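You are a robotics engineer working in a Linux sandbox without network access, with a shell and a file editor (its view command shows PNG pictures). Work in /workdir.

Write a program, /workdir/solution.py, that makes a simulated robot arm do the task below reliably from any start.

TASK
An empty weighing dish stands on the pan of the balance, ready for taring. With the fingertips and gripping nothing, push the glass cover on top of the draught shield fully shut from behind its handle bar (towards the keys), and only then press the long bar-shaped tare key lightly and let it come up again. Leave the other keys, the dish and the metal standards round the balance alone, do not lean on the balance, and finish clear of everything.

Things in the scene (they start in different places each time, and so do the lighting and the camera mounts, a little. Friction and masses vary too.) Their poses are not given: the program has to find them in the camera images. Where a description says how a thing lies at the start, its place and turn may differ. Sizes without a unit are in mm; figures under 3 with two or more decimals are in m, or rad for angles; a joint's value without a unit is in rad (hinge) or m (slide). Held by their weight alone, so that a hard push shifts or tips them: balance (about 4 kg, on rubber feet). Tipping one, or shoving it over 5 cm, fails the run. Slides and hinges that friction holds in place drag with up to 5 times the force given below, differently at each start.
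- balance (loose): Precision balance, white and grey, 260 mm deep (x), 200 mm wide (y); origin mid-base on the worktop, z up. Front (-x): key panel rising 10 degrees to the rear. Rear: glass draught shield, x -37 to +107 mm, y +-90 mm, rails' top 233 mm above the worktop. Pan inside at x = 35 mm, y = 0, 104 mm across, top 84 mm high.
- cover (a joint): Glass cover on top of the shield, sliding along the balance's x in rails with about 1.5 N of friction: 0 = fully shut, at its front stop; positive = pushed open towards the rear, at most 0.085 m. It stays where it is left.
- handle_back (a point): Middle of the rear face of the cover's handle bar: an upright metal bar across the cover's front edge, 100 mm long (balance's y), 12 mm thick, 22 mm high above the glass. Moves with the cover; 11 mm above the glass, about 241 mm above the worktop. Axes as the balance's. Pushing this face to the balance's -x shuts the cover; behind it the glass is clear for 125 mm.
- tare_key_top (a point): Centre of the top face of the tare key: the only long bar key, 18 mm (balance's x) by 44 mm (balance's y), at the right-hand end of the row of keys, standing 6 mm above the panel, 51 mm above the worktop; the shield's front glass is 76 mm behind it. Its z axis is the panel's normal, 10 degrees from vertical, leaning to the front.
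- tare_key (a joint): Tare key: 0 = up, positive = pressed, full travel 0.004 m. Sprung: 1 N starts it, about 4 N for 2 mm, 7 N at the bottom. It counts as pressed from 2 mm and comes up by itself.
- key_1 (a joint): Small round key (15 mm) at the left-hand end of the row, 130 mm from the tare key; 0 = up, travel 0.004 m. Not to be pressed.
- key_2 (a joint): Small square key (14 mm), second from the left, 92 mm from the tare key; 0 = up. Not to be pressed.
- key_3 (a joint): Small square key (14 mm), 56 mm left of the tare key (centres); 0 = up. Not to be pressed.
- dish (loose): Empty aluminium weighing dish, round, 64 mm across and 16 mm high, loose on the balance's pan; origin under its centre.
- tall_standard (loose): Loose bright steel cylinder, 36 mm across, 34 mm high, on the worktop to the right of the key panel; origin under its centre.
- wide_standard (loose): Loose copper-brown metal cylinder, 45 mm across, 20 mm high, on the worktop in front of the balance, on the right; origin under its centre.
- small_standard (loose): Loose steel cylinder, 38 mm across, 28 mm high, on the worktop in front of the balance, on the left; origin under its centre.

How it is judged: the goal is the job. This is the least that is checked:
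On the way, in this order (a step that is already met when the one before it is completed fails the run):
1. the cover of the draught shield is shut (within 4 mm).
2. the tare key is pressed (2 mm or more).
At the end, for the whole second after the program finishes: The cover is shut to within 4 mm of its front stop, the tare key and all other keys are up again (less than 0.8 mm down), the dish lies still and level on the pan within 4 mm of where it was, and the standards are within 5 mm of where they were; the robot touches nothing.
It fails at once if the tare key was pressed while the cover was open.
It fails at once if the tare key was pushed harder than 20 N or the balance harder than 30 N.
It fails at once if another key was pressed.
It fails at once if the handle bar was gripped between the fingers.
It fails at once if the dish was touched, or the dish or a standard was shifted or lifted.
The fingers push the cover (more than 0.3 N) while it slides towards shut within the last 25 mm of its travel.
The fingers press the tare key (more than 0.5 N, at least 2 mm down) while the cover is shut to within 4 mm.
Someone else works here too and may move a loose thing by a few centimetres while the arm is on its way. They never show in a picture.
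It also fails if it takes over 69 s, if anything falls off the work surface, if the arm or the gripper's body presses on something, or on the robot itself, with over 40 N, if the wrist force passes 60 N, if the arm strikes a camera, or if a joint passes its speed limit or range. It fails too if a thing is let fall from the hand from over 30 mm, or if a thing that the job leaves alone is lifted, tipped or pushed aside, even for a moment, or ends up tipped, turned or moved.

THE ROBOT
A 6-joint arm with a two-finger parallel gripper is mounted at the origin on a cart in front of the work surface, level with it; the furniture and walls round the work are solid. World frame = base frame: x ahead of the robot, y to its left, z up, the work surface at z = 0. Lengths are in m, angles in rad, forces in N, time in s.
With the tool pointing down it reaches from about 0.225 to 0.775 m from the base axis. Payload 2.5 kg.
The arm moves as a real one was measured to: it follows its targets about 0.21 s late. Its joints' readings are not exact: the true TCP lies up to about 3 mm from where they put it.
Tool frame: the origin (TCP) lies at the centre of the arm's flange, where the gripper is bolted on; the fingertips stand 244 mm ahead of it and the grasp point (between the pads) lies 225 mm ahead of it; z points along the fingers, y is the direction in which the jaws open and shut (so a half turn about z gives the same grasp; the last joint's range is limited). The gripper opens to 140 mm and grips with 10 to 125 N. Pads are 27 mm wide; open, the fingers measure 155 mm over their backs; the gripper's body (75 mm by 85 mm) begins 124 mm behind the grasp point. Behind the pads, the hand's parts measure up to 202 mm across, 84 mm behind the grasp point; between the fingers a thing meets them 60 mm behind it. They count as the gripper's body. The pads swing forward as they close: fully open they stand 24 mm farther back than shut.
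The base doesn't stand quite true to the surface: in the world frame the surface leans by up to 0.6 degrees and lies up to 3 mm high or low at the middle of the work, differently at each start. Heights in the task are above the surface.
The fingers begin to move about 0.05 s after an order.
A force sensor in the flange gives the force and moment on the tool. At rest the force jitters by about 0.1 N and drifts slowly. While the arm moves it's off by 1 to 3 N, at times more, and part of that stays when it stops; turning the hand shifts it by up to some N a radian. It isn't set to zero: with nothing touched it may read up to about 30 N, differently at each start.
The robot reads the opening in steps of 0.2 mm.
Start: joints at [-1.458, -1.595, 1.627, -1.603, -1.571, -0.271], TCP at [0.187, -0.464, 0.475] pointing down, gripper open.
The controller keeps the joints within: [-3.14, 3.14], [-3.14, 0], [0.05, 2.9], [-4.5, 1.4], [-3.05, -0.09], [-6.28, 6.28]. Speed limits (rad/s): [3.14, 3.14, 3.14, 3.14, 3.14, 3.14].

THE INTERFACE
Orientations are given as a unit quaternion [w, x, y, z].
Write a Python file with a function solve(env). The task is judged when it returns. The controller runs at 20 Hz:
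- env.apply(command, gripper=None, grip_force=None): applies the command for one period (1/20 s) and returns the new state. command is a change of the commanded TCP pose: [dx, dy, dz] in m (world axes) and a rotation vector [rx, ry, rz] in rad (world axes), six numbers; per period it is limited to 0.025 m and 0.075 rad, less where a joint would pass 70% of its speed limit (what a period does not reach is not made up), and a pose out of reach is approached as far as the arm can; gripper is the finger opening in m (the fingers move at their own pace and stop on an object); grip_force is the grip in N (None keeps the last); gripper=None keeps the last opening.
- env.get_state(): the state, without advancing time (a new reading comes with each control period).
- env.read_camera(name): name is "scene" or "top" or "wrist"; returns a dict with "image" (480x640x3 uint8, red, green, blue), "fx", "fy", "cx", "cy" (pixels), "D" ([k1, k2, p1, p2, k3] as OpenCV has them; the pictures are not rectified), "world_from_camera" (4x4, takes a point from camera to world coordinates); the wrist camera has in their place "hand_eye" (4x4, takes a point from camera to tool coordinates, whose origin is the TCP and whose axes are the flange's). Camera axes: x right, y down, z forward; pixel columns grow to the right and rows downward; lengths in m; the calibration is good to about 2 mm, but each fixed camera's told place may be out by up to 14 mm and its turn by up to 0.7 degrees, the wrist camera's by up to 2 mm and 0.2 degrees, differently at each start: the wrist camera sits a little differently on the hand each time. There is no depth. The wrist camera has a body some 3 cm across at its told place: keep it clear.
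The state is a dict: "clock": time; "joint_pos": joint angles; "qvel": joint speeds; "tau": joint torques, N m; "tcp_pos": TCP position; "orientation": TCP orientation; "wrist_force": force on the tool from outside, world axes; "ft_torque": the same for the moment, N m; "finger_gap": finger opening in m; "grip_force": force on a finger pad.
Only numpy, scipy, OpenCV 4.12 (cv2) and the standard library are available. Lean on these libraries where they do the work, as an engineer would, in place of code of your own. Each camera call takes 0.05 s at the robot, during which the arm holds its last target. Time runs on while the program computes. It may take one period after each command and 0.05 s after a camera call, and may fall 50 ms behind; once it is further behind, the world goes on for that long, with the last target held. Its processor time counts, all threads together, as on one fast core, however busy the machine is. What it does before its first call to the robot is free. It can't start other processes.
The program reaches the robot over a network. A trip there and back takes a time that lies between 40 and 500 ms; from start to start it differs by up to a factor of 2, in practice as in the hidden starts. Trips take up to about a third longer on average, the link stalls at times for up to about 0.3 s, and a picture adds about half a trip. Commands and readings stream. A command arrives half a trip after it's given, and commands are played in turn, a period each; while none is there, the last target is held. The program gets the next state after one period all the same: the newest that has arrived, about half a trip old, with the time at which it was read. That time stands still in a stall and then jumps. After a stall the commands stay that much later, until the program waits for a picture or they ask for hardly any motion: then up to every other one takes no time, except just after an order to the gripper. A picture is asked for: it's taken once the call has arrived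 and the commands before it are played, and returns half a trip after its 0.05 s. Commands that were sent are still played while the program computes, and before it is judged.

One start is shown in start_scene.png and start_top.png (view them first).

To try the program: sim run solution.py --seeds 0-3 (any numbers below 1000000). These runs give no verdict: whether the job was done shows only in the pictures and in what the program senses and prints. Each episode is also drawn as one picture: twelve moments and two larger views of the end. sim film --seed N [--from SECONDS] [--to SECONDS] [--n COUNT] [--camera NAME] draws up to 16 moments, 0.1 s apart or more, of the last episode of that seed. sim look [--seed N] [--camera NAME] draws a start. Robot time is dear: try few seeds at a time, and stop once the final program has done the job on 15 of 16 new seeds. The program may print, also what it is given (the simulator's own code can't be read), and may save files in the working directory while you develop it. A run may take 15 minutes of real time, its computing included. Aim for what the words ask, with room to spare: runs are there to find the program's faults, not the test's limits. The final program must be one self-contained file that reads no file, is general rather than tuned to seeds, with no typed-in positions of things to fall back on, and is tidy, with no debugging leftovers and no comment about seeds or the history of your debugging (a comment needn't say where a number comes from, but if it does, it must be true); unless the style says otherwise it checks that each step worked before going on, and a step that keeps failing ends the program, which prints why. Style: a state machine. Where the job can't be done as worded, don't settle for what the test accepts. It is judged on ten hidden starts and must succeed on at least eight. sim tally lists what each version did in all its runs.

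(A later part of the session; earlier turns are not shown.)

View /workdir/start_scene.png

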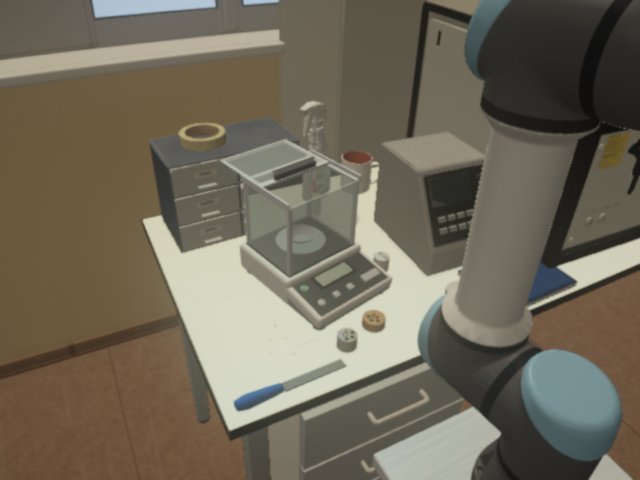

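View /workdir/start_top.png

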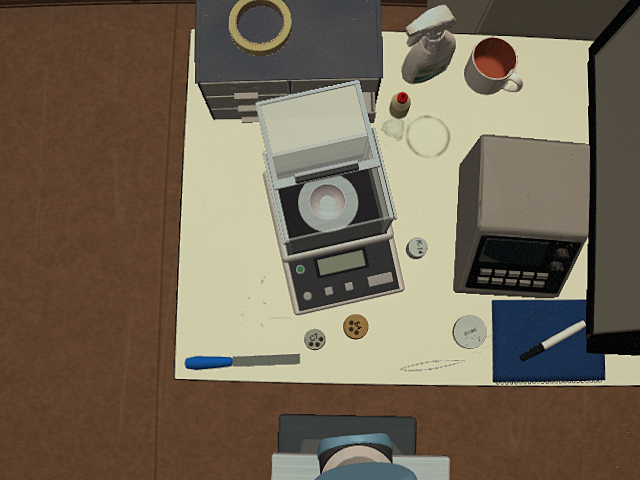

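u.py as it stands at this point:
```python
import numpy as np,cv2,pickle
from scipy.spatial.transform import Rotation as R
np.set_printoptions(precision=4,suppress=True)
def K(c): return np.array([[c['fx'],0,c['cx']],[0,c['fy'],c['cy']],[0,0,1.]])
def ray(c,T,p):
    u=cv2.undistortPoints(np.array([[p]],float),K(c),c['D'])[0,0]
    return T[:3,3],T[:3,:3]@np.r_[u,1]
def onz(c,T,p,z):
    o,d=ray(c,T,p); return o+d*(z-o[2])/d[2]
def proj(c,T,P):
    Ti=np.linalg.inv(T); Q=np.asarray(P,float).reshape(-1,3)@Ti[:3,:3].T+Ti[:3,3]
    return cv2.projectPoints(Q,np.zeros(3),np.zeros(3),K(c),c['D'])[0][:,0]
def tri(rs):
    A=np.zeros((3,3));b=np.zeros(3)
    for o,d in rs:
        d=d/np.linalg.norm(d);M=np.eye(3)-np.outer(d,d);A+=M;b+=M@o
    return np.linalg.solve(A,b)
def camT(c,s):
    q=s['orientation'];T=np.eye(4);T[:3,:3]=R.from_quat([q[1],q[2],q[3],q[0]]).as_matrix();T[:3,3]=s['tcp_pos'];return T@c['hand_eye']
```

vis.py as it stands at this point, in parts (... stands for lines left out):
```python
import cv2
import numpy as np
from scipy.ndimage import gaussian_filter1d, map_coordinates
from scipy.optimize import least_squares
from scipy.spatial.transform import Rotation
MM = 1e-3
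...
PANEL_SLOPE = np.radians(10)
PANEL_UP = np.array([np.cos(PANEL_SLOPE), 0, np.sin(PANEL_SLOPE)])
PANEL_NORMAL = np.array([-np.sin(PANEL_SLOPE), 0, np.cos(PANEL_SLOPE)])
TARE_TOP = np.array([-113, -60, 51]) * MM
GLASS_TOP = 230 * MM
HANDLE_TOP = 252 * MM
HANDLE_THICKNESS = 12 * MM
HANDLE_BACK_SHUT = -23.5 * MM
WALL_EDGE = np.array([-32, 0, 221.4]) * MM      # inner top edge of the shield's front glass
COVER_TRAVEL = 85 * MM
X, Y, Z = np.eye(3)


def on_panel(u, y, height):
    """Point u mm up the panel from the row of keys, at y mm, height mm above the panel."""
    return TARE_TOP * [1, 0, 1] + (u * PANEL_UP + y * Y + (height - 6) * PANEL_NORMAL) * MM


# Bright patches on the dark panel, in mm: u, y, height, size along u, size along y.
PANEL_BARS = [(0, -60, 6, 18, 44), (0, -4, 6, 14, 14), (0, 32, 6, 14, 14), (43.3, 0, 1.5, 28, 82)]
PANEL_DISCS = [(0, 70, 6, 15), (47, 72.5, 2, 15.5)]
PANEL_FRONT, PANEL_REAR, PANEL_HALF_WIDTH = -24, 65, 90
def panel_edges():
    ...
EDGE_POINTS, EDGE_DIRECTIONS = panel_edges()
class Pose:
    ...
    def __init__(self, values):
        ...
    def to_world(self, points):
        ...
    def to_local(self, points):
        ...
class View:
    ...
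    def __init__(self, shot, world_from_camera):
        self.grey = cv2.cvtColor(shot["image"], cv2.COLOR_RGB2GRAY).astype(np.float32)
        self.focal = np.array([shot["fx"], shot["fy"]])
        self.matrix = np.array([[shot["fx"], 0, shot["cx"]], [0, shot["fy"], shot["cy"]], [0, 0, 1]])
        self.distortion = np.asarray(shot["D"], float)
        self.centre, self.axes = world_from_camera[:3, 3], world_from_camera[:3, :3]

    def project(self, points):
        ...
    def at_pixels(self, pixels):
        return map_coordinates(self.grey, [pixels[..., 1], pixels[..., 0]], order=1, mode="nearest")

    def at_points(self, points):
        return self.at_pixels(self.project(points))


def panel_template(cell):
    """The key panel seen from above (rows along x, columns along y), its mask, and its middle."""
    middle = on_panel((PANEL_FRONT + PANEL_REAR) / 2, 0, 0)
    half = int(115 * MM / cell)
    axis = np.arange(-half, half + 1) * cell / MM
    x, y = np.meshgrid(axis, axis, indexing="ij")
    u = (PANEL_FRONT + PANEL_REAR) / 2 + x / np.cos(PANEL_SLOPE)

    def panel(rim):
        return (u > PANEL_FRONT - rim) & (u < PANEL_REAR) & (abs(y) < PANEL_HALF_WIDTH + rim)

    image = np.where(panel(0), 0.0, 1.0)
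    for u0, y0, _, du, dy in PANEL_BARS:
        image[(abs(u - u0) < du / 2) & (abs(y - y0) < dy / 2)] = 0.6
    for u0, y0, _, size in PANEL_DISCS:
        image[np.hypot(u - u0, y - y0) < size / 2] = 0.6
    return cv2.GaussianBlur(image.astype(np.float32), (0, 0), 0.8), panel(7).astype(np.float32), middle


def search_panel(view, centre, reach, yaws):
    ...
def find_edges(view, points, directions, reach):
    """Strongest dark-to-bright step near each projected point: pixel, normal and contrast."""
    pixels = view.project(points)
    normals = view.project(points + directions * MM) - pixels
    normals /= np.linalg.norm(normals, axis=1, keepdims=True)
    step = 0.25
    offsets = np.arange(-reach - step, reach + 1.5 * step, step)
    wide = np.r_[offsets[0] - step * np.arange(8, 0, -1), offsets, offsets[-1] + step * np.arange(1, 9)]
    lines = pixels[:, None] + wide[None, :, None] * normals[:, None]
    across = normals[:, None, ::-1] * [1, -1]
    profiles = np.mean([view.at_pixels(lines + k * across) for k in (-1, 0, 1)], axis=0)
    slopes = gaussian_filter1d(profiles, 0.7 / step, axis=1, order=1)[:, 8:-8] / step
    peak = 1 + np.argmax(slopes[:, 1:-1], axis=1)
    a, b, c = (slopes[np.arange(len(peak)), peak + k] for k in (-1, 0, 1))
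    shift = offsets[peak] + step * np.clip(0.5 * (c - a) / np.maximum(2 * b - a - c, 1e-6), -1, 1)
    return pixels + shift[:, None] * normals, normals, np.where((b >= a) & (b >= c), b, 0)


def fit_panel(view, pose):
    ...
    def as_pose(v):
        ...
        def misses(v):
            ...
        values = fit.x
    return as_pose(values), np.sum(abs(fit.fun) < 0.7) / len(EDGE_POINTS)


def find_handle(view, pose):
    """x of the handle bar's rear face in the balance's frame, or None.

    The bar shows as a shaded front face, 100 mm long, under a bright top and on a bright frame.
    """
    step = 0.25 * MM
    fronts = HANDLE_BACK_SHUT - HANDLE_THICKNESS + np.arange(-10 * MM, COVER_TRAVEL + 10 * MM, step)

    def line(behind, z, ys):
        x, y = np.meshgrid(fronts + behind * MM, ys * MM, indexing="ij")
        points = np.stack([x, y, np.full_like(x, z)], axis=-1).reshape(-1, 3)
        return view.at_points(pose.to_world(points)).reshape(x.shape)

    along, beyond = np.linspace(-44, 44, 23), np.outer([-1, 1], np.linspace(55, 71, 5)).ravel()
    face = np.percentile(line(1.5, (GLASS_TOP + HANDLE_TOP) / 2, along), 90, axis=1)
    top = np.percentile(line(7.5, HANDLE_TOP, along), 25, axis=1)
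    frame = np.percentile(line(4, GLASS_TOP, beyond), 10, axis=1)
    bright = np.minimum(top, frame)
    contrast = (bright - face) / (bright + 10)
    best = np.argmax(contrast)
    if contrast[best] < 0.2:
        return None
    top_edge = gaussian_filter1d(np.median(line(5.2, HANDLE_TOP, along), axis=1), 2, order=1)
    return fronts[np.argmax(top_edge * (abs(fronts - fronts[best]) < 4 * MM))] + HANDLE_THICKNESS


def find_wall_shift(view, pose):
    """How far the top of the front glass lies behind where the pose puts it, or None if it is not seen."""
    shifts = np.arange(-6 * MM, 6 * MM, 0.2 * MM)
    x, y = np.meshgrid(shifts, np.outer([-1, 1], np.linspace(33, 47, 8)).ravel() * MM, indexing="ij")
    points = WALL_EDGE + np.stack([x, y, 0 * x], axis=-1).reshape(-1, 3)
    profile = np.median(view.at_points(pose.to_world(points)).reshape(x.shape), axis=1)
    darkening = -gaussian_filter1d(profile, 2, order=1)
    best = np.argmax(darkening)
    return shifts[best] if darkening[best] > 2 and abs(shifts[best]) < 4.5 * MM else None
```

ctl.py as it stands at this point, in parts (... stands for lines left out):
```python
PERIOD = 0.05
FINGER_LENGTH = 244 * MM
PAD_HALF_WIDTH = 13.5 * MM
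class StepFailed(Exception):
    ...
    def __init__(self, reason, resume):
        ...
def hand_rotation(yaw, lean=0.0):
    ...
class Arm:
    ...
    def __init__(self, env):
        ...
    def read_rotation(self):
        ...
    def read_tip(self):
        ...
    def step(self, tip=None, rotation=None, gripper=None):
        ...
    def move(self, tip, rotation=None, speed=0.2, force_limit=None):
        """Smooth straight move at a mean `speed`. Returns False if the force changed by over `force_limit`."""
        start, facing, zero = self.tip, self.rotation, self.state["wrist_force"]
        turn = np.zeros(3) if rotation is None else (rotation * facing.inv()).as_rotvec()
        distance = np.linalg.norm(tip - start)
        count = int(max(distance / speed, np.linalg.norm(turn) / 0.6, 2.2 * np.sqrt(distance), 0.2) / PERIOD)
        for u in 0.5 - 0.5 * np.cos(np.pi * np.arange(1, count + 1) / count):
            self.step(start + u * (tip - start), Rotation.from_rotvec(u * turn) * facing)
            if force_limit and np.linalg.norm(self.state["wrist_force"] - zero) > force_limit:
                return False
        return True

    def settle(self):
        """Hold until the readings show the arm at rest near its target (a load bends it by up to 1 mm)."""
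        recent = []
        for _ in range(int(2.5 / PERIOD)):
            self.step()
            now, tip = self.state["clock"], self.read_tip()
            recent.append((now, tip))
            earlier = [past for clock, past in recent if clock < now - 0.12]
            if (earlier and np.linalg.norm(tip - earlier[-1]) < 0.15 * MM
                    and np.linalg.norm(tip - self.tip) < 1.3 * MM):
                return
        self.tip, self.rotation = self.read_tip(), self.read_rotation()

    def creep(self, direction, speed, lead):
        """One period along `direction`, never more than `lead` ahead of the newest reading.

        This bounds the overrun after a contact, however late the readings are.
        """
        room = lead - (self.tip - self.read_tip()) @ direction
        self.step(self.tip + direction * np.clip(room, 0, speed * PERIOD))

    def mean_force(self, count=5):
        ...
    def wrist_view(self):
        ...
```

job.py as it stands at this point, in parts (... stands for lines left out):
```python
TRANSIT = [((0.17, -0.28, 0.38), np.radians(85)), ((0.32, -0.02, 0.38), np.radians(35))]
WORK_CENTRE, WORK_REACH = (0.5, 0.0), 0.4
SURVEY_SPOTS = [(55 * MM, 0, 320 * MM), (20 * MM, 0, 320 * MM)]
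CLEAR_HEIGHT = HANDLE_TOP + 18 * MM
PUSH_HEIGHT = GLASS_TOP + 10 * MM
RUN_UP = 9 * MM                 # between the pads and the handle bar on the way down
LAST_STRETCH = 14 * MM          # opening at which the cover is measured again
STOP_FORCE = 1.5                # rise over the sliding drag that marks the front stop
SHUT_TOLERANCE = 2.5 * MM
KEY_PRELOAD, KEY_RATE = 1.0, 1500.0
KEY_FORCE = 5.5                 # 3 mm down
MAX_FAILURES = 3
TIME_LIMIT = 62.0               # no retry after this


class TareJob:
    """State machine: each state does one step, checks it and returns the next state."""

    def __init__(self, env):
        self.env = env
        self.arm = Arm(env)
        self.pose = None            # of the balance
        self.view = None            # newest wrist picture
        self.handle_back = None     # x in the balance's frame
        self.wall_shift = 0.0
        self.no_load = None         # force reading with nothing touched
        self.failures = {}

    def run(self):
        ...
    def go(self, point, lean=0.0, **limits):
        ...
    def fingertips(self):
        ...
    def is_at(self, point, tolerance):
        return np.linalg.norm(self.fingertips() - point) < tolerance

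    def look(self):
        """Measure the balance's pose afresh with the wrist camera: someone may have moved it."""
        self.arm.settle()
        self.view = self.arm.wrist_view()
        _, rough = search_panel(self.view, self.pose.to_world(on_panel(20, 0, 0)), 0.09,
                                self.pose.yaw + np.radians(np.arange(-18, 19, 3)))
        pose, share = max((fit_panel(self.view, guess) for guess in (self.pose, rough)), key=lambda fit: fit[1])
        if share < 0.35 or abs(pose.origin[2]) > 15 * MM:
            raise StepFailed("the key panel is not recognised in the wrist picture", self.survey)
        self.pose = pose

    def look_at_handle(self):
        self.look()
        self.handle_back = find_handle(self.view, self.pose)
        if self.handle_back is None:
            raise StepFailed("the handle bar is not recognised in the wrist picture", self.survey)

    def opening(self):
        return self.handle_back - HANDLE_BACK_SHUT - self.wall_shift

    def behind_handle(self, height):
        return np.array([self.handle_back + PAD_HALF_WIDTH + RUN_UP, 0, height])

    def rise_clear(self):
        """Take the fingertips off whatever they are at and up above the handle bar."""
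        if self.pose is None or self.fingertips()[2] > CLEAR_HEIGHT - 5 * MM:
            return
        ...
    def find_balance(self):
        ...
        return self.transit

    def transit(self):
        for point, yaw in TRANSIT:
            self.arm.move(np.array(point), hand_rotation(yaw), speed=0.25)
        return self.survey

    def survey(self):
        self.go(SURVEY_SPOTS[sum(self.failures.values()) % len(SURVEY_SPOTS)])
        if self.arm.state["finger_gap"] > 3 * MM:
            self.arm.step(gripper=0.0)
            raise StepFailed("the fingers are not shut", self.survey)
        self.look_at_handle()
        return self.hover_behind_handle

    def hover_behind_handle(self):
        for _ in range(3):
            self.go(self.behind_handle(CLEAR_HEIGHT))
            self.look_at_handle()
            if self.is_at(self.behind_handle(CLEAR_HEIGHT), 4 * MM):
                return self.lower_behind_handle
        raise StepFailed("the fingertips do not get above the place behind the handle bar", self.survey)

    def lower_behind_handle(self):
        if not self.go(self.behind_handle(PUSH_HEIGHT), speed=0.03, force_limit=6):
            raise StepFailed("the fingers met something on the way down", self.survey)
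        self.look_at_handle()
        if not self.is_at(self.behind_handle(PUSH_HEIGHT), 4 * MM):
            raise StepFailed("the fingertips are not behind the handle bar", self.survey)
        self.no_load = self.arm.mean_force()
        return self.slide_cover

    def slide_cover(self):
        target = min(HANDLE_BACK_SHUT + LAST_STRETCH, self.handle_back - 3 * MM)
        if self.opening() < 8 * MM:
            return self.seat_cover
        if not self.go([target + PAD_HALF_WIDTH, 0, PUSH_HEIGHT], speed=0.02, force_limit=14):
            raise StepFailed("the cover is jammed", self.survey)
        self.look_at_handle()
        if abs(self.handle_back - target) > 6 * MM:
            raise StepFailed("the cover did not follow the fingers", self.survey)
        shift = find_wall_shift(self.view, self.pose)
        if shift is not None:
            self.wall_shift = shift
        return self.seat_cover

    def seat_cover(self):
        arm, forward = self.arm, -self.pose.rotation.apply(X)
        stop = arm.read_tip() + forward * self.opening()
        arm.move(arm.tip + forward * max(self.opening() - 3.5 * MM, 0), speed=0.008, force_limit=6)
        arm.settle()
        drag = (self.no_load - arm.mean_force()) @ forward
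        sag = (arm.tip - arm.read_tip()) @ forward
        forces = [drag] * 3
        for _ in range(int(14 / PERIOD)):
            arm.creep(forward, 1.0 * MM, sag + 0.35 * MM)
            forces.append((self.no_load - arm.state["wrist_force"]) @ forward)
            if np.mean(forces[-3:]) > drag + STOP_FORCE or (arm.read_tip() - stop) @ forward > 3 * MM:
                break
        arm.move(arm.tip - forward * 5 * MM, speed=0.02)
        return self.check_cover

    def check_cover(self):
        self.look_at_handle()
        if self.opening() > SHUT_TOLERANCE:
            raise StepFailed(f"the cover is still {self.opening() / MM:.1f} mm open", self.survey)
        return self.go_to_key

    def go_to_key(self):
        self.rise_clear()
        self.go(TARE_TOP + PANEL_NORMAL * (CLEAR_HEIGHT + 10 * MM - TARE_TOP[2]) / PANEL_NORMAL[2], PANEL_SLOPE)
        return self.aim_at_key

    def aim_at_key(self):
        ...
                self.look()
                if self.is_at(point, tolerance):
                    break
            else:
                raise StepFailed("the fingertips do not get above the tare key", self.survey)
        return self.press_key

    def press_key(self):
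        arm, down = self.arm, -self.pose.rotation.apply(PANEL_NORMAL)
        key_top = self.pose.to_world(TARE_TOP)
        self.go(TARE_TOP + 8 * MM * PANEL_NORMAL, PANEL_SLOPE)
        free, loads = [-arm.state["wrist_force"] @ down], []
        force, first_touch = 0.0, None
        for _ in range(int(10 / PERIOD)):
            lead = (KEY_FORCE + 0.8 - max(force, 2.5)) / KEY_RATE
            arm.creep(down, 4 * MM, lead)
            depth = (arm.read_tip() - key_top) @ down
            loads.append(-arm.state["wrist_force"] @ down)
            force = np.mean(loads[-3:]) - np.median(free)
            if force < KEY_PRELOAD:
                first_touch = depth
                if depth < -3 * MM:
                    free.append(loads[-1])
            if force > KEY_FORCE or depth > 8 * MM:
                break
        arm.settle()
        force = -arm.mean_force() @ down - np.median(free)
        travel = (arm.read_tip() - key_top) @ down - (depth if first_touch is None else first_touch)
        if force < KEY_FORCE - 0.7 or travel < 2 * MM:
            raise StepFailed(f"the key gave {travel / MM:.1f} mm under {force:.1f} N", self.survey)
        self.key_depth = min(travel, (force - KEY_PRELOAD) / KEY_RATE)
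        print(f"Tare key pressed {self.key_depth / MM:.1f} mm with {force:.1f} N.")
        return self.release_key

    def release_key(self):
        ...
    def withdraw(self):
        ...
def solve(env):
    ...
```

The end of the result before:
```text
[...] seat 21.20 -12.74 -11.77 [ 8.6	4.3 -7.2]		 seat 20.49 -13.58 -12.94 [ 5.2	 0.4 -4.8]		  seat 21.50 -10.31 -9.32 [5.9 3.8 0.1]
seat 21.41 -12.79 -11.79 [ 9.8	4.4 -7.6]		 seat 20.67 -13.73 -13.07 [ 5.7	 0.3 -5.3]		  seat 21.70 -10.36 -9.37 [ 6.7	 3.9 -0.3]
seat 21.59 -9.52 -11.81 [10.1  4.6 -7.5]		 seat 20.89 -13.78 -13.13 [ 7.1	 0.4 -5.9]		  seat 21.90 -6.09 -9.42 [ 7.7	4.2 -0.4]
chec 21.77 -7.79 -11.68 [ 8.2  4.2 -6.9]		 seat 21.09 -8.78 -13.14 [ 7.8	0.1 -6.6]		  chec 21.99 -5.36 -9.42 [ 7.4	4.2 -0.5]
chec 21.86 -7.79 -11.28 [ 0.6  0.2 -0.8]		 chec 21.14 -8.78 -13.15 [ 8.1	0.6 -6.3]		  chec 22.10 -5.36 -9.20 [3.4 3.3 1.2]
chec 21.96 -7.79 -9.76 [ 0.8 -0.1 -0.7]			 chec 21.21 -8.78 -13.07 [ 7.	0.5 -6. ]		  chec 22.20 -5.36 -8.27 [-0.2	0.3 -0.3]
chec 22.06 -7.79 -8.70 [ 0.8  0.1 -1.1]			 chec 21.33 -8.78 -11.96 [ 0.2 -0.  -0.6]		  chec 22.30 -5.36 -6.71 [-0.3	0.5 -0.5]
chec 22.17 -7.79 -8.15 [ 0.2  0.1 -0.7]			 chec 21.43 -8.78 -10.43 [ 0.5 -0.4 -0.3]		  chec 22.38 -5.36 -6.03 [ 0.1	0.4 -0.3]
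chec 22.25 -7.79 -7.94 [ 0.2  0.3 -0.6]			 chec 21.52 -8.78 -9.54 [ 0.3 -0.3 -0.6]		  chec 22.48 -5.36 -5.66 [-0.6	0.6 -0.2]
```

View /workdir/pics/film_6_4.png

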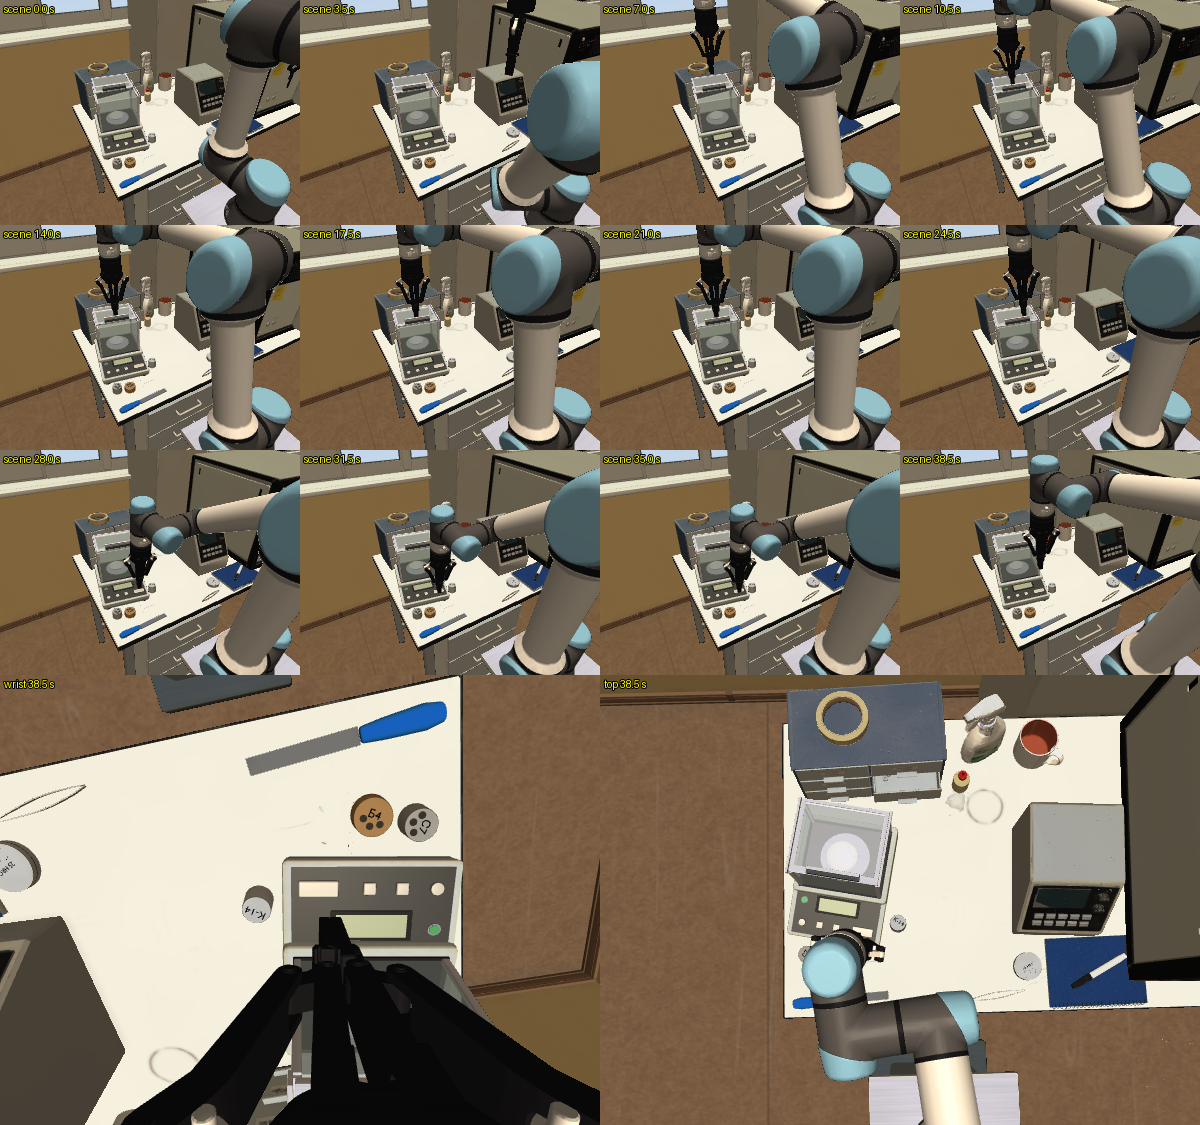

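```bash
cd /workdir; python3 - <<'E'
def rep(s,a,b):
    assert s.count(a)==1,a
    return s.replace(a,b)
s=open('vis.py').read()
s='''"""Push a balance's draught-shield cover shut, then press its tare key.

The top camera finds the balance roughly. The wrist camera measures it again before every
approach, and the wrist force tells when the cover meets its stop and how far the key is down.
"""
'''+s
s=rep(s,"-23.5 * MM","-23.2 * MM")
s=rep(s,"np.arange(-6 * MM, 6 * MM, 0.2 * MM)","np.arange(-7 * MM, 7 * MM, 0.2 * MM)")
s=rep(s,"< 4.5 * MM else","< 5.5 * MM else")
s=rep(s,"        self.focal = np.array([shot[\"fx\"], shot[\"fy\"]])\n","")
s=rep(s,"MM = 1e-3\n","MM = 1e-3\nX, Y, Z = np.eye(3)\n")
s=rep(s,"COVER_TRAVEL = 85 * MM\nX, Y, Z = np.eye(3)\n","COVER_TRAVEL = 85 * MM\n")
s=rep(s,"def panel_template(cell):","# ---- Vision ----\n\ndef panel_template(cell):")
s=rep(s,'''    offsets = np.arange(-reach - step, reach + 1.5 * step, step)
    wide = np.r_[offsets[0] - step * np.arange(8, 0, -1), offsets, offsets[-1] + step * np.arange(1, 9)]
''','''    wide = np.arange(-reach - 9 * step, reach + 9.5 * step, step)
    offsets = wide[8:-8]
''')
open('vis.py','w').write(s)
s=open('ctl.py').read()
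s=rep(s,'''Returns False if the force changed by over `force_limit`."""''','''Backs off and returns False if it meets over `force_limit`."""''')
s=rep(s,'''> force_limit:
                return False''','''> force_limit:
                self.move(self.read_tip() - 3 * MM * (tip - start) / max(distance, MM))
                return False''')
s=rep(s,'''(a load bends it by up to 1 mm)."""''','''(a load holds it back by up to 1 mm).

        If it never gets there, the place it has reached is taken as the target.
        """''')
s=rep(s,'''    def creep(''','''    def lead(self, direction):
        """How far the target is ahead of the newest reading."""
        return (self.tip - self.read_tip()) @ direction

    def creep(''')
s=rep(s,"room = lead - (self.tip - self.read_tip()) @ direction","room = lead - self.lead(direction)")
open('ctl.py','w').write(s)
s=open('job.py').read()
s=rep(s,"SHUT_TOLERANCE = 2.5 * MM\nKEY_PRELOAD, KEY_RATE = 1.0, 1500.0\nKEY_FORCE = 5.5                 # 3 mm down",
"CREEP_STRETCH = 2 * MM          # the stop is felt for within this of where it is seen\nSHUT_TOLERANCE = 1.5 * MM\nKEY_PRELOAD = 1.0               # N\nKEY_RATE = 1500.0               # N/m\nKEY_FORCE = 5.5                 # N, 3 mm down")
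s=rep(s,"# rise over the sliding","# N, rise over the sliding")
s=rep(s,"# no retry after this","# s, no retry after this")
s=rep(s,'''        self.wall_shift = 0.0
''','''        self.wall_shift = None      # corrects the cover's stop for the surface's lean
        self.pad_offset = None      # from the bar's rear face to the fingertips' middle while pushing
        self.drag = 0.0             # force that slides the cover
        self.sag = 0.0              # how far that force holds the arm back
        self.cover_shut = False
        self.key_depth = None
''')
s=rep(s,"np.linalg.norm(self.fingertips() - point)","np.linalg.norm(self.pose.to_local(self.arm.read_tip()) - point)")
s=rep(s,'''wrist picture", self.survey)

    def opening(self):
        return self.handle_back - HANDLE_BACK_SHUT - self.wall_shift
''','''wrist picture", self.survey)
        if self.handle_back - HANDLE_BACK_SHUT > 10 * MM:
            shift = find_wall_shift(self.view, self.pose)
            self.wall_shift = self.wall_shift if shift is None else shift

    def handle_back_shut(self):
        if self.wall_shift is None:
            raise StepFailed("the shield's front glass is not recognised in the wrist picture", self.survey)
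        return HANDLE_BACK_SHUT + self.wall_shift

    def opening(self):
        return self.handle_back - self.handle_back_shut()
''')
a=s.index("    def survey(self):");b=s.index("    def hover_behind_handle")
s=s[:a]+'''    def survey(self):
        for spot in SURVEY_SPOTS:
            self.go(spot)
            try:
                self.look_at_handle()
                break
            except StepFailed:
                if spot is SURVEY_SPOTS[-1]:
                    raise
        if self.arm.state["finger_gap"] > 3 * MM:
            self.arm.step(gripper=0.0)
            raise StepFailed("the fingers are not shut", self.survey)
        if self.cover_shut and self.opening() < SHUT_TOLERANCE:
            return self.go_to_key
        return self.hover_behind_handle

'''+s[b:]
a=s.index("        self.no_load = self.arm.mean_force()");b=s.index("    def go_to_key")
s=s[:a]+'''        self.no_load = self.arm.mean_force()
        return self.slide_cover if self.pad_offset is None else self.seat_cover

    def slide_cover(self):
        """Push the cover most of the way, and see where the bar then lies against the fingers."""
        target = min(HANDLE_BACK_SHUT + LAST_STRETCH, self.handle_back - 3 * MM)
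        if not self.go([target + PAD_HALF_WIDTH, 0, PUSH_HEIGHT], speed=0.02, force_limit=16):
            raise StepFailed("the cover is jammed", self.survey)
        self.look_at_handle()
        if abs(self.handle_back - target) > 6 * MM:
            raise StepFailed("the cover did not follow the fingers", self.survey)
        self.pad_offset = self.fingertips()[0] - self.handle_back
        return self.seat_cover

    def seat_cover(self):
        """Creep up to the front stop: a hard push this high up would tip the balance."""
        arm, forward = self.arm, -self.pose.rotation.apply(X)
        stop = self.handle_back_shut() + self.pad_offset
        if not self.go([stop + CREEP_STRETCH, 0, PUSH_HEIGHT], speed=0.008, force_limit=16):
            raise StepFailed("the cover is jammed", self.survey)
        arm.settle()
        self.drag = max(self.drag, (self.no_load - arm.mean_force()) @ forward)
        self.sag = max(self.sag, arm.lead(forward))
        forces = [self.drag] * 3
        for _ in range(int(10 / PERIOD)):
            arm.creep(forward, 1.0 * MM, self.sag + 0.3 * MM)
            forces.append((self.no_load - arm.state["wrist_force"]) @ forward)
            felt = np.mean(forces[-3:]) > self.drag + STOP_FORCE
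            if felt or self.fingertips()[0] < stop - 2 * CREEP_STRETCH:
                break
        arm.move(arm.tip - forward * 5 * MM, speed=0.02)
        if not felt:
            self.drag = 0.0
            raise StepFailed("the cover's front stop was not felt", self.survey)
        return self.check_cover

    def check_cover(self):
        self.look_at_handle()
        self.cover_shut = self.opening() < SHUT_TOLERANCE
        if not self.cover_shut:
            raise StepFailed(f"the cover is still {self.opening() / MM:.1f} mm open", self.survey)
        print(f"Cover at its stop, seen {self.opening() / MM:+.1f} mm from shut; it dragged with {self.drag:.1f} N.")
        return self.go_to_key

'''+s[b:]
s=rep(s,"            self.drag = 0.0\n            raise","            raise")
s=rep(s,'''    def press_key(self):
''','''    def press_key(self):
        """Creep down, leading the readings by no more than the travel that the key's spring has left."""
''')
s=rep(s,"        key_top = self.pose.to_world(TARE_TOP)\n","        key_top, rest_lead = self.pose.to_world(TARE_TOP), arm.lead(down)\n")
s=rep(s,'''            lead = (KEY_FORCE + 0.8 - max(force, 2.5)) / KEY_RATE
            arm.creep(down, 4 * MM, lead)
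''','''            arm.creep(down, 4 * MM, rest_lead + (KEY_FORCE + 0.2 - max(force, 2.5)) / KEY_RATE)
''')
s=rep(s,"if force > KEY_FORCE or","if force > KEY_FORCE - 0.4 or")
s=rep(s,"force < KEY_FORCE - 0.7","force < KEY_FORCE - 0.9")
s=rep(s,"        force, first_touch = 0.0, None\n","        force, first_touch = 0.0, -8 * MM\n")
s=rep(s,"(depth if first_touch is None else first_touch)","first_touch")
open('job.py','w').write(s)
E
cat vis.py ctl.py job.py > solution.py; cat solution.py dbg.py > dev.py; sim run dev.py --seeds 5-10
```

```text
seed 5: ran (34.42 s, 1.34 s of it while the program computed)
  peaks (forces smoothed over 0.04 s; joint_speed as a share of its limit): {'wrist_N': 13.11, 'joint_speed': 0.63}
  printed:
      6.1 survey     sh 0.97 d [ 1.5  7.1 -5.2] h 28.8 w -0.4 tip [ 53.7  -9.7 325.2] (array([585.5,  69.1,  -5.2]), -2)
      7.7 hover_behi sh 0.97 d [-0.1 -0.2  0.1] h 28.8 w -0.6 tip [ 51.4   0.2 269.8] 
      9.8 lower_behi sh 0.97 d [-0.1 -0.   0.1] h 28.8 w -0.4 tip [ 51.4   0.  239.9] 
     13.2 slide_cove sh 0.97 d [ 0.1 -0.2  0.7] h -9.4 w -0.6 tip [  4.9   0.3 239.3] 
     19.2 check_cove sh 0.99 d [ 0.3  0.2 -0.1] h -23.7 w -1.6 tip [ -5.4  -0.2 240.1] 
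    Cover at its stop, seen +0.1 mm from shut; it dragged with 6.8 N.
     22.9 aim_at_key sh 0.68 d [-0.  -0.7  2.5] h None w None tip [-124.9  -59.9  117.5] 
     25.0 aim_at_key sh 0.45 d [-0.4  0.1 -0. ] h None w None tip [-114.2  -60.    59.9] 
    Tare key pressed 3.2 mm with 6.1 N.
    Done: cover shut, tare key pressed and released, arm clear.
    tag 3.1084
seed 6: ran (36.61 s, 1.34 s of it while the program computed)
  peaks (forces smoothed over 0.04 s; joint_speed as a share of its limit): {'wrist_N': 6.29, 'joint_speed': 0.63}
  printed:
      6.0 survey     sh 0.99 d [3.8 9.2 0.9] h 62.1 w -4.6 tip [ 51.9 -10.5 319.1] (array([567.7,  73.7,   0.9]), -4)
      7.7 hover_behi sh 0.86 d [-0.2 -0.2  0.4] h 62.1 w 0.4 tip [ 84.8   0.2 269.6] 
      9.6 lower_behi sh 0.71 d [ 0.1 -0.2  0.1] h 62.1 w 0.2 tip [ 84.5   0.3 239.8] 
     14.9 slide_cove sh 0.98 d [0.1 0.3 0.1] h -8.2 w 0.2 tip [  4.6  -0.1 240.1] 
     21.3 check_cove sh 0.98 d [ 0.1  0.1 -0. ] h -22.4 w -0.6 tip [ -5.5  -0.1 240. ] 
    Cover at its stop, seen +0.6 mm from shut; it dragged with 2.8 N.
     25.0 aim_at_key sh 0.74 d [0.1 0.2 1.2] h None w None tip [-125.1  -60.5  118.7] 
     27.1 aim_at_key sh 0.52 d [-0.3 -0.1  0.2] h None w None tip [-114.3  -59.9   59.6] 
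    Tare key pressed 2.9 mm with 5.8 N.
    Done: cover shut, tare key pressed and released, arm clear.
    tag 7.1227
seed 7: ran (38.02 s, 1.33 s of it while the program computed)
  peaks (forces smoothed over 0.04 s; joint_speed as a share of its limit): {'wrist_N': 12.81, 'joint_speed': 0.63}
  printed:
      6.2 survey     sh 0.98 d [ 0.9  1.  -1. ] h 37.1 w -0.8 tip [ 54.5  -0.6 321. ] (array([574.7, 134.6,  -1. ]), -21)
      8.0 hover_behi sh 0.98 d [-0.1 -0.4  0.5] h 36.8 w -1.2 tip [ 59.5   0.4 269.5] 
     10.2 lower_behi sh 0.98 d [-0.1  0.1  0.3] h 36.8 w -1.0 tip [ 59.4  -0.1 239.7] 
     14.3 slide_cove sh 0.97 d [-0.1  0.1  0.3] h -7.4 w -1.0 tip [  5.2   0.2 239.5] 
     21.8 check_cove sh 0.99 d [0.5 0.1 0.1] h -24.2 w -2.0 tip [ -7.7  -0.2 239.9] 
    Cover at its stop, seen +0.0 mm from shut; it dragged with 8.0 N.
     25.7 aim_at_key sh 0.71 d [-0.8 -0.   2.5] h None w None tip [-124.1  -60.4  117.5] 
     27.9 aim_at_key sh 0.44 d [-0.6 -0.2  0.3] h None w None tip [-114.1  -59.7   59.6] 
    Tare key pressed 3.0 mm with 6.0 N.
    Done: cover shut, tare key pressed and released, arm clear.
    tag 3.8372
seed 8: ran (38.75 s, 1.34 s of it while the program computed)
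  peaks (forces smoothed over 0.04 s; joint_speed as a share of its limit): {'wrist_N': 10.37, 'joint_speed': 0.63}
  printed:
      6.4 survey     sh 0.99 d [ 0.6 10.5 -2.9] h 57.6 w -0.0 tip [ 52.6 -10.3 322.9] (array([561. , 151.4,  -2.9]), 10)
      8.2 hover_behi sh 0.82 d [-0.3 -0.2 -0.2] h 57.8 w -0.2 tip [ 80.4   0.1 270.2] 
     10.5 lower_behi sh 0.83 d [ 0.1 -0.2  0.6] h 57.6 w -0.2 tip [ 80.2   0.3 239.4] 
     15.6 slide_cove sh 0.97 d [0.1 0.  0.2] h -7.7 w -0.2 tip [  4.6   0.3 239.6] 
     22.7 check_cove sh 0.99 d [ 0.2  0.1 -0.3] h -23.2 w -1.0 tip [ -6.8  -0.1 240.3] 
    Cover at its stop, seen +0.2 mm from shut; it dragged with 5.7 N.
     26.7 aim_at_key sh 0.65 d [ 0.3 -0.4  2.3] h None w None tip [-125.3  -59.8  117.6] 
     28.9 aim_at_key sh 0.49 d [-0.6 -0.2  0.3] h None w None tip [-114.1  -59.7   59.5] 
    Tare key pressed 3.2 mm with 5.9 N.
    Done: cover shut, tare key pressed and released, arm clear.
    tag 0.2961
seed 9: ran (35.76 s, 1.26 s of it while the program computed)
  peaks (forces smoothed over 0.04 s; joint_speed as a share of its limit): {'wrist_N': 6.5, 'joint_speed': 0.63}
  printed:
      6.2 survey     sh 0.98 d [-12.8  -3.7  -3.3] h 53.3 w 1.0 tip [ 68.    3.7 323.3] (array([576.1, 181.8,  -3.3]), 4)
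      7.9 hover_behi sh 0.99 d [ 0.  -0.3  0.4] h 53.3 w 1.0 tip [ 75.7   0.3 269.6] 
      9.9 lower_behi sh 0.77 d [ 0.1 -0.1  0.2] h 53.3 w 5.2 tip [ 75.7   0.1 239.9] 
     14.6 slide_cove sh 0.99 d [0.2 0.3 0.2] h -8.9 w 0.8 tip [  4.5  -0.  240.1] 
     20.7 check_cove sh 0.99 d [ 0.1  0.  -0.2] h -21.9 w -0.2 tip [ -4.7  -0.1 240.2] 
    Cover at its stop, seen +0.5 mm from shut; it dragged with 2.7 N.
     24.5 aim_at_key sh 0.70 d [0.7 0.3 0.9] h None w None tip [-125.9  -60.2  119.1] 
     26.6 aim_at_key sh 0.55 d [ 0.  -0.2  0.1] h None w None tip [-114.6  -59.8   59.7] 
    Tare key pressed 2.8 mm with 5.9 N.
    Done: cover shut, tare key pressed and released, arm clear.
    tag 7.1206
seed 10: ran (18.65 s, 1.23 s of it while the program computed)
  peaks (forces smoothed over 0.04 s; joint_speed as a share of its limit): {'wrist_N': 1.25, 'joint_speed': 0.63}
  printed:
      6.0 survey     sh 0.99 d [ 4.7 -6.2 -2.9] h 46.3 w -4.8 tip [ 49.3   5.1 322.9] (array([570. ,  40.3,  -2.9]), -10)
      7.8 hover_behi sh 0.98 d [-0.2 -0.1  0.2] h -26.4 w 1.2 tip [ 69.    0.1 269.8] 
      9.6 hover_behi sh 0.97 d [0.4 0.4 0.5] h None w 0.6 tip [ -4.4  -0.4 269.5] 
    hover_behind_handle: the handle bar is not recognised in the wrist picture
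     11.5 survey     sh 0.99 d [-0.2 -0.3 -0.5] h -32.4 w 1.0 tip [ 55.1   0.4 320.6] (array([570.1,  40.3,  -2.7]), -10)
     13.4 hover_behi sh 0.96 d [ 0.2 -0.   0.5] h None w 0.8 tip [-10.2  -0.  269.5] 
    hover_behind_handle: the handle bar is not recognised in the wrist picture
     15.3 survey     sh 0.99 d [-0.3 -0.2 -0.6] h -32.4 w 1.0 tip [ 55.2   0.1 320.6] (array([570. ,  40.2,  -2.8]), -10)
     17.1 hover_behi sh 0.96 d [0.2 0.2 0.4] h None w 1.0 tip [-10.2  -0.3 269.6] 
    hover_behind_handle: the handle bar is not recognised in the wrist picture
    Giving up in hover_behind_handle: the handle bar is not recognised in the wrist picture
    tag 4.6295
seed 5 drawn, picture: /workdir/pics/film_12_5.png
seed 6 drawn, picture: /workdir/pics/film_12_6.png
seed 7 drawn, picture: /workdir/pics/film_12_7.png
seed 8 drawn, picture: /workdir/pics/film_12_8.png
seed 9 drawn, picture: /workdir/pics/film_12_9.png
seed 10 drawn, picture: /workdir/pics/film_12_10.png
6 run
```

```bash
cd /workdir; python3 -c "
from u import *
I=[]
for t,ks in (('4.6295',(0,1,2)),('7.1227',(0,2,4)),('3.1084',(0,2,4))):
    log,views,z=pickle.load(open(f'd/r_{t}.pkl','rb'))
    I.append(np.hstack([cv2.resize(views[k][1]['grey'].astype(np.uint8)[0:290,180:500],None,fx=2,fy=2,interpolation=cv2.INTER_CUBIC) for k in ks]))
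cv2.imwrite('m.png',np.vstack(I))"
```

View /workdir/m.png

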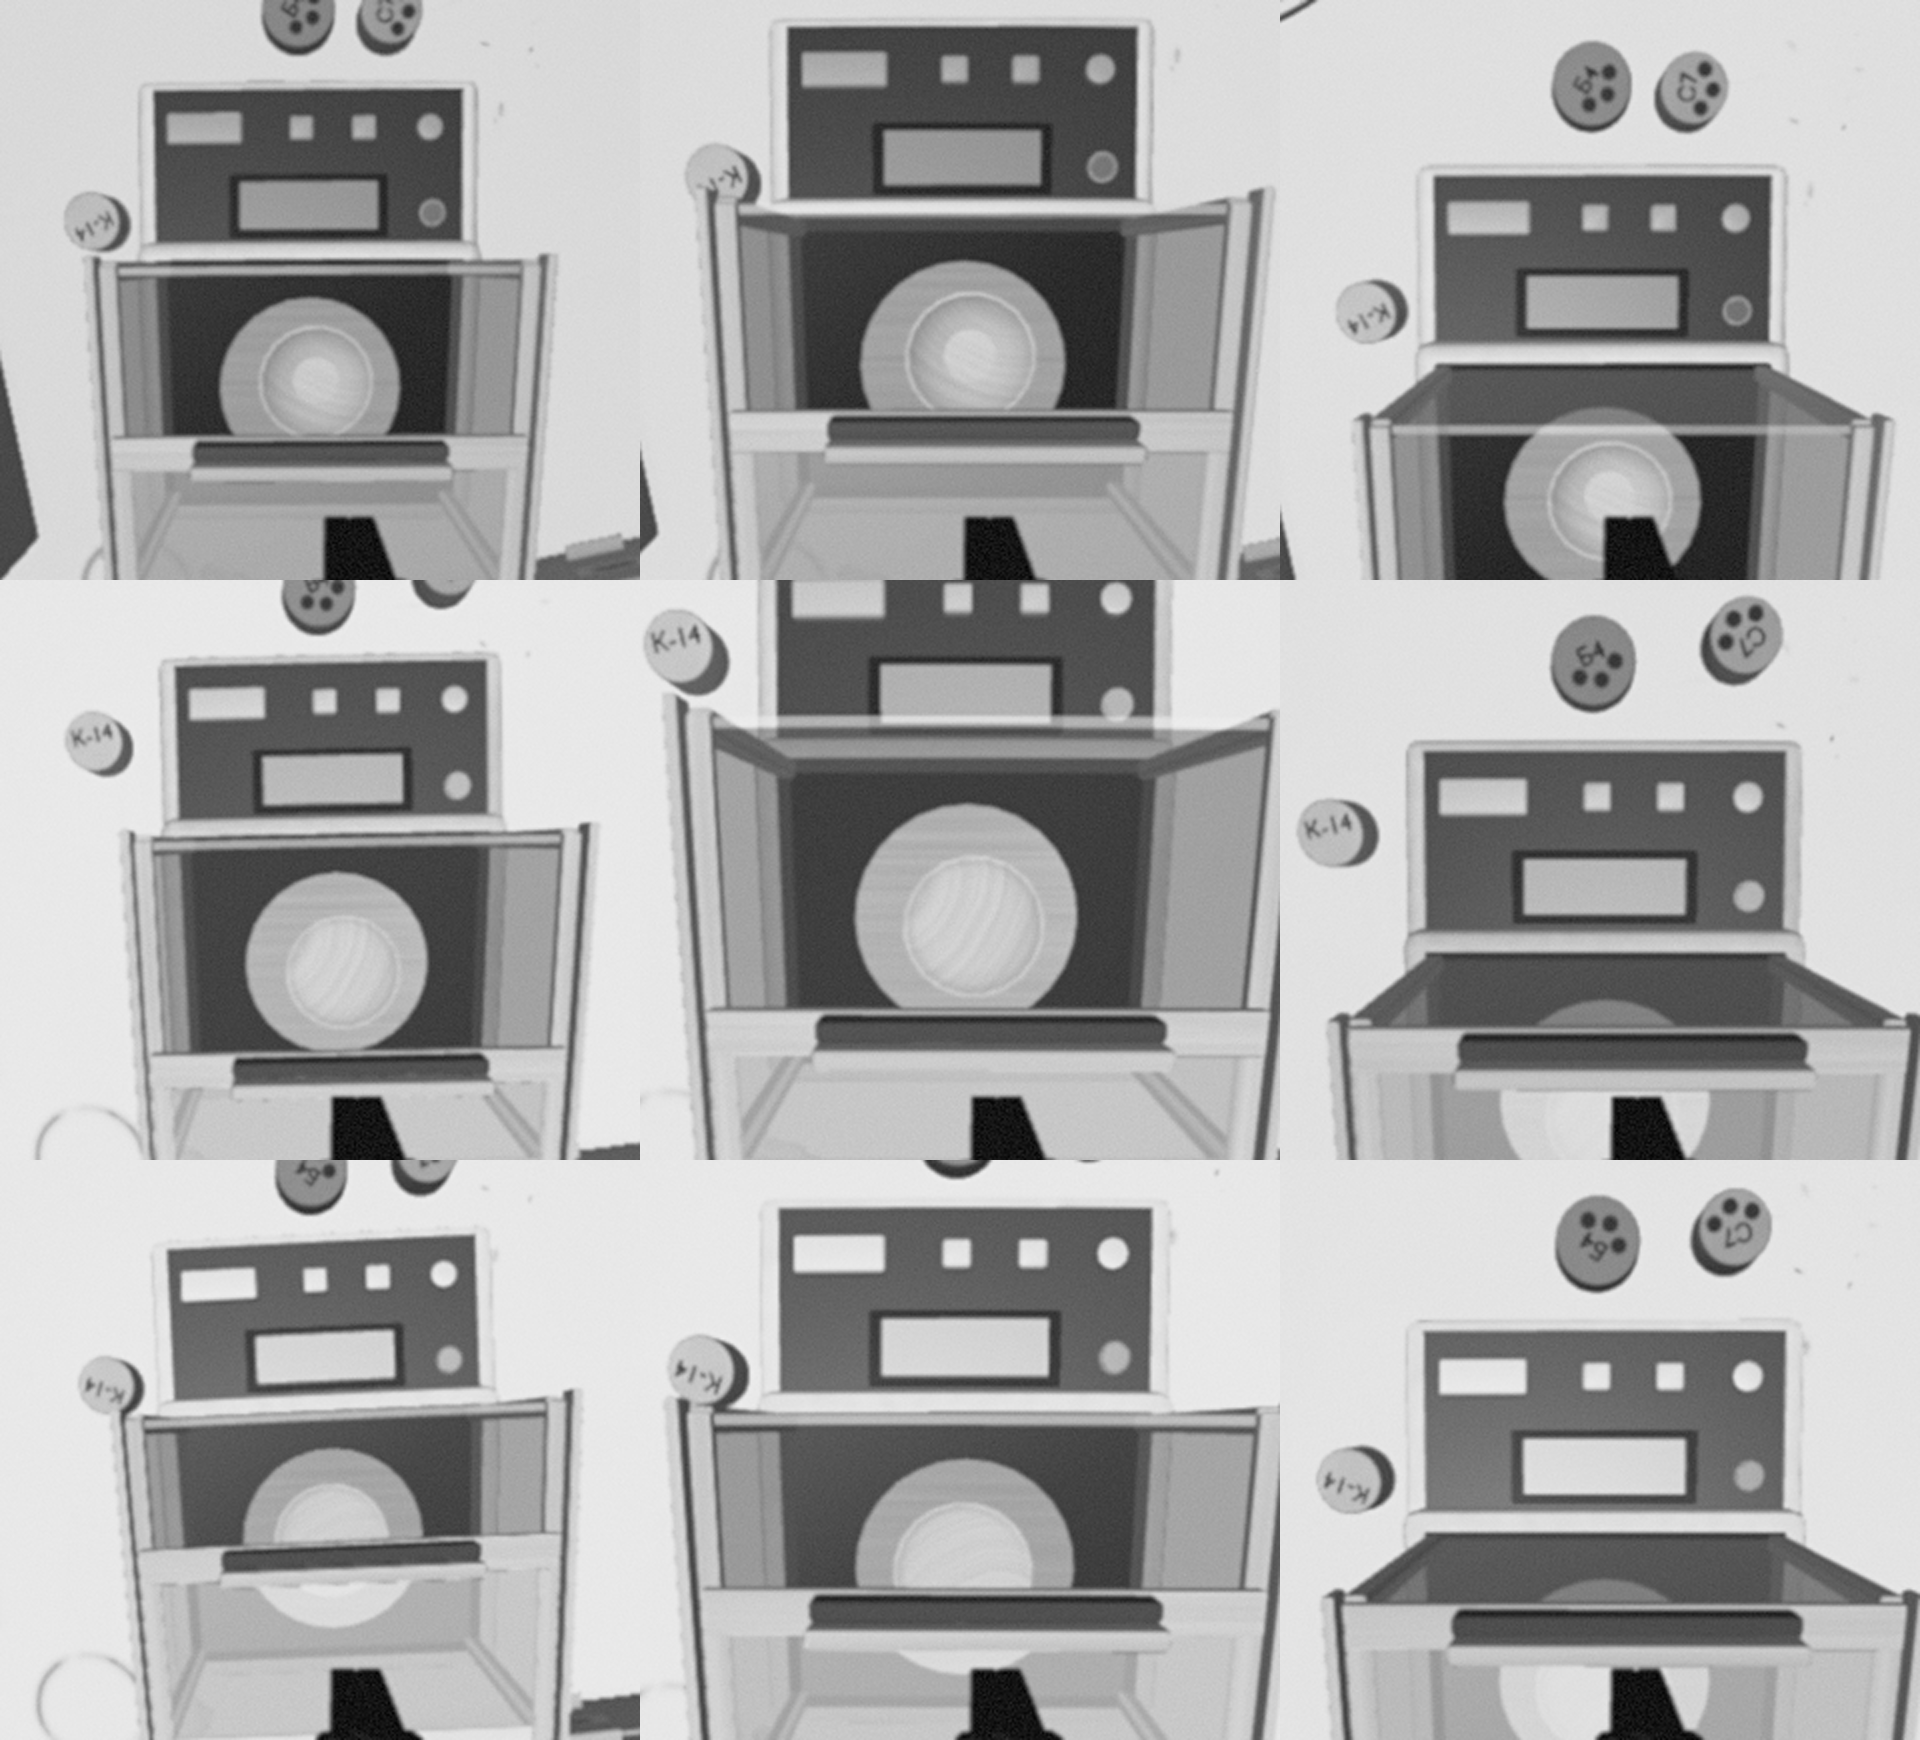

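```bash
cd /workdir; python3 - <<'E'
def rep(s,a,b):
    assert s.count(a)==1,a
    return s.replace(a,b)
s=open('vis.py').read()
a=s.index("    along, beyond = np.linspace(-44");b=s.index("    contrast = (bright - face)")
s=s[:a]+'''    def both_sides(near, far):
        return np.outer([-1, 1], np.linspace(near, far, 5)).ravel()

    along = np.linspace(-44, 44, 23)
    face = np.hstack([line(1, GLASS_TOP + 6 * MM, along), line(1.5, HANDLE_TOP - 9 * MM, along)])
    top = line(7.5, HANDLE_TOP, along)
    frame = np.hstack([line(behind, GLASS_TOP, both_sides(55, 71)) for behind in (1, 4, 8)])
    glass = np.hstack([line(behind, GLASS_TOP, both_sides(28, 44)) for behind in (21, 25, 29)])
    face = np.percentile(face, 90, axis=1)
    bright = np.min([np.percentile(part, 25, axis=1) for part in (top, frame, glass)], axis=0)
'''+s[b:]
s=rep(s,"    The bar shows as a shaded front face, 100 mm long, under a bright top and on a bright frame.\n","    The bar shows as a shaded front face, 100 mm long, with its bright top above it, the cover's\n    bright frame at both ends and the cover's pale glass behind it.\n")
open('vis.py','w').write(s)
s=open('job.py').read()
s=rep(s,'''        if self.handle_back - HANDLE_BACK_SHUT > 10 * MM:
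            shift = find_wall_shift(self.view, self.pose)
            self.wall_shift = self.wall_shift if shift is None else shift

    def handle_back_shut(self):
        if self.wall_shift is None:
            raise StepFailed("the shield's front glass is not recognised in the wrist picture", self.survey)
        return HANDLE_BACK_SHUT + self.wall_shift

    def opening(self):
        return self.handle_back - self.handle_back_shut()
''','''
    def opening(self):
        return self.handle_back - self.handle_back_shut
''')
s=rep(s,"        self.wall_shift = None      # corrects the cover's stop for the surface's lean\n","        self.handle_back_shut = None\n")
s=rep(s,"        self.pad_offset = self.fingertips","""        wall_shift = find_wall_shift(self.view, self.pose)
        if wall_shift is None:
            raise StepFailed("the shield's front glass is not recognised in the wrist picture", self.survey)
        self.handle_back_shut = HANDLE_BACK_SHUT + wall_shift
        self.pad_offset = self.fingertips""")
s=rep(s,"self.handle_back_shut() +","self.handle_back_shut +")
s=rep(s,"and see where the bar then lies against the fingers.","then see how far the bar is from the stop and the fingers.")
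open('job.py','w').write(s)
E
cat > a5.py <<'E'
from u import *
import glob
src=open('vis.py').read().replace("    if contrast[best] < 0.2:","    G.update(c=contrast[best],o=contrast[abs(fronts-fronts[best])>.007].max())\n    if contrast[best] < 0.2:")
G={};exec(src)
for f in sorted(glob.glob('d/r_*.pkl')):
    log,views,z=pickle.load(open(f,'rb'));out=[]
    for n,d,p in views:
        if n.startswith('aim'): continue
        v=View.__new__(View);v.__dict__=d;h=find_handle(v,Pose(p))
        out.append('%s %s(%.2f/%.2f)'%(n[:2],h and round(h*1e3,1),G['c'],G['o']))
    print(f[4:-4].ljust(8),' | '.join(out))
E
python3 a5.py
```

```text
0.2961   su 57.6(0.58/0.30) | ho 57.8(0.55/-0.07) | lo 57.6(0.58/0.37) | sl -7.7(0.55/0.37) | ch -23.2(0.53/0.32)
0.5355   su 48.3(0.46/0.09) | ho 48.6(0.47/0.12) | lo 48.3(0.51/0.10) | sl -6.7(0.49/0.30) | ch -23.2(0.49/0.30)
16.1634  su 48.8(0.49/-0.04) | ho 48.8(0.45/0.22) | lo 48.8(0.49/0.09) | sl -8.7(0.50/0.38) | ch -22.7(0.48/0.34)
3.1084   su 28.8(0.53/0.03) | ho 28.8(0.54/0.23) | lo 28.8(0.54/0.35) | sl -9.4(0.54/0.43) | ch -23.7(0.53/0.43)
3.8372   su 37.1(0.52/0.03) | ho 36.8(0.53/0.12) | lo 36.8(0.49/0.30) | sl -7.4(0.53/0.44) | ch -24.2(0.53/0.41)
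4.6295   su 46.3(0.43/0.15) | ho 46.3(0.42/0.19) | ho None(-0.21/-0.29) | su 46.1(0.43/0.15) | ho None(-0.20/-0.29) | su 46.3(0.42/0.11) | ho None(-0.19/-0.29)
6.4758   su 28.6(0.44/0.03) | ho 28.6(0.47/0.18) | lo 28.6(0.47/0.30) | sl -8.2(0.48/0.37) | ch -25.4(0.45/0.33)
7.1206   su 53.3(0.43/0.16) | ho 53.3(0.46/0.07) | lo 53.3(0.47/-0.04) | sl -8.9(0.47/0.36) | ch -21.9(0.46/0.36)
7.1227   su 62.1(0.56/-0.05) | ho 62.1(0.56/0.28) | lo 62.1(0.56/-0.03) | sl -8.2(0.52/0.38) | ch -22.4(0.52/0.37)
```

```bash
cd /workdir; python3 - <<'E'
s=open('vis.py').read()
s=s.replace("    top = line(7.5, HANDLE_TOP, along)\n","    top = np.hstack([line(behind, HANDLE_TOP, along) for behind in (6.3, 9.3)])\n")
s=s.replace("for behind in (1, 4, 8)])","for behind in (0, 4, 8)])")
open('vis.py','w').write(s)
E
sed -i "s/G.update(c=contrast\[best\],o=contrast\[abs(fronts-fronts\[best\])>.007\].max())/G.update(c=contrast[best],o=contrast[abs(fronts-fronts[best])>.004].max())/" a5.py; python3 a5.py
```

```text
0.2961   su 57.6(0.55/0.35) | ho 57.8(0.54/0.32) | lo 57.6(0.55/0.54) | sl -7.7(0.50/0.37) | ch -23.2(0.50/0.46)
0.5355   su 48.3(0.44/0.44) | ho 48.6(0.45/0.31) | lo 48.3(0.46/0.11) | sl -6.7(0.43/0.30) | ch -23.2(0.44/0.32)
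16.1634  su 48.8(0.49/0.16) | ho 48.8(0.44/0.35) | lo 48.8(0.47/0.19) | sl -8.7(0.45/0.38) | ch -22.7(0.45/0.38)
3.1084   su 28.8(0.51/0.28) | ho 28.8(0.51/0.48) | lo 28.8(0.50/0.48) | sl -9.4(0.50/0.45) | ch -23.7(0.50/0.46)
3.8372   su 37.1(0.51/0.48) | ho 36.8(0.51/0.46) | lo 36.8(0.49/0.41) | sl -7.4(0.50/0.45) | ch -24.2(0.50/0.45)
4.6295   su 46.3(0.40/0.25) | ho 46.3(0.40/0.35) | ho None(-0.21/-0.27) | su 46.1(0.39/0.38) | ho None(-0.23/-0.24) | su 46.3(0.39/0.20) | ho None(-0.21/-0.27)
6.4758   su 28.6(0.44/0.41) | ho 28.8(0.43/0.40) | lo 28.8(0.40/0.40) | sl -8.2(0.39/0.37) | ch -25.4(0.39/0.39)
7.1206   su 53.3(0.41/0.38) | ho 53.3(0.42/0.41) | lo 53.3(0.47/0.40) | sl -8.9(0.43/0.37) | ch -21.9(0.42/0.38)
7.1227   su 62.1(0.56/0.43) | ho 62.1(0.54/0.46) | lo 62.1(0.56/0.48) | sl -8.2(0.47/0.41) | ch -22.4(0.47/0.38)
```

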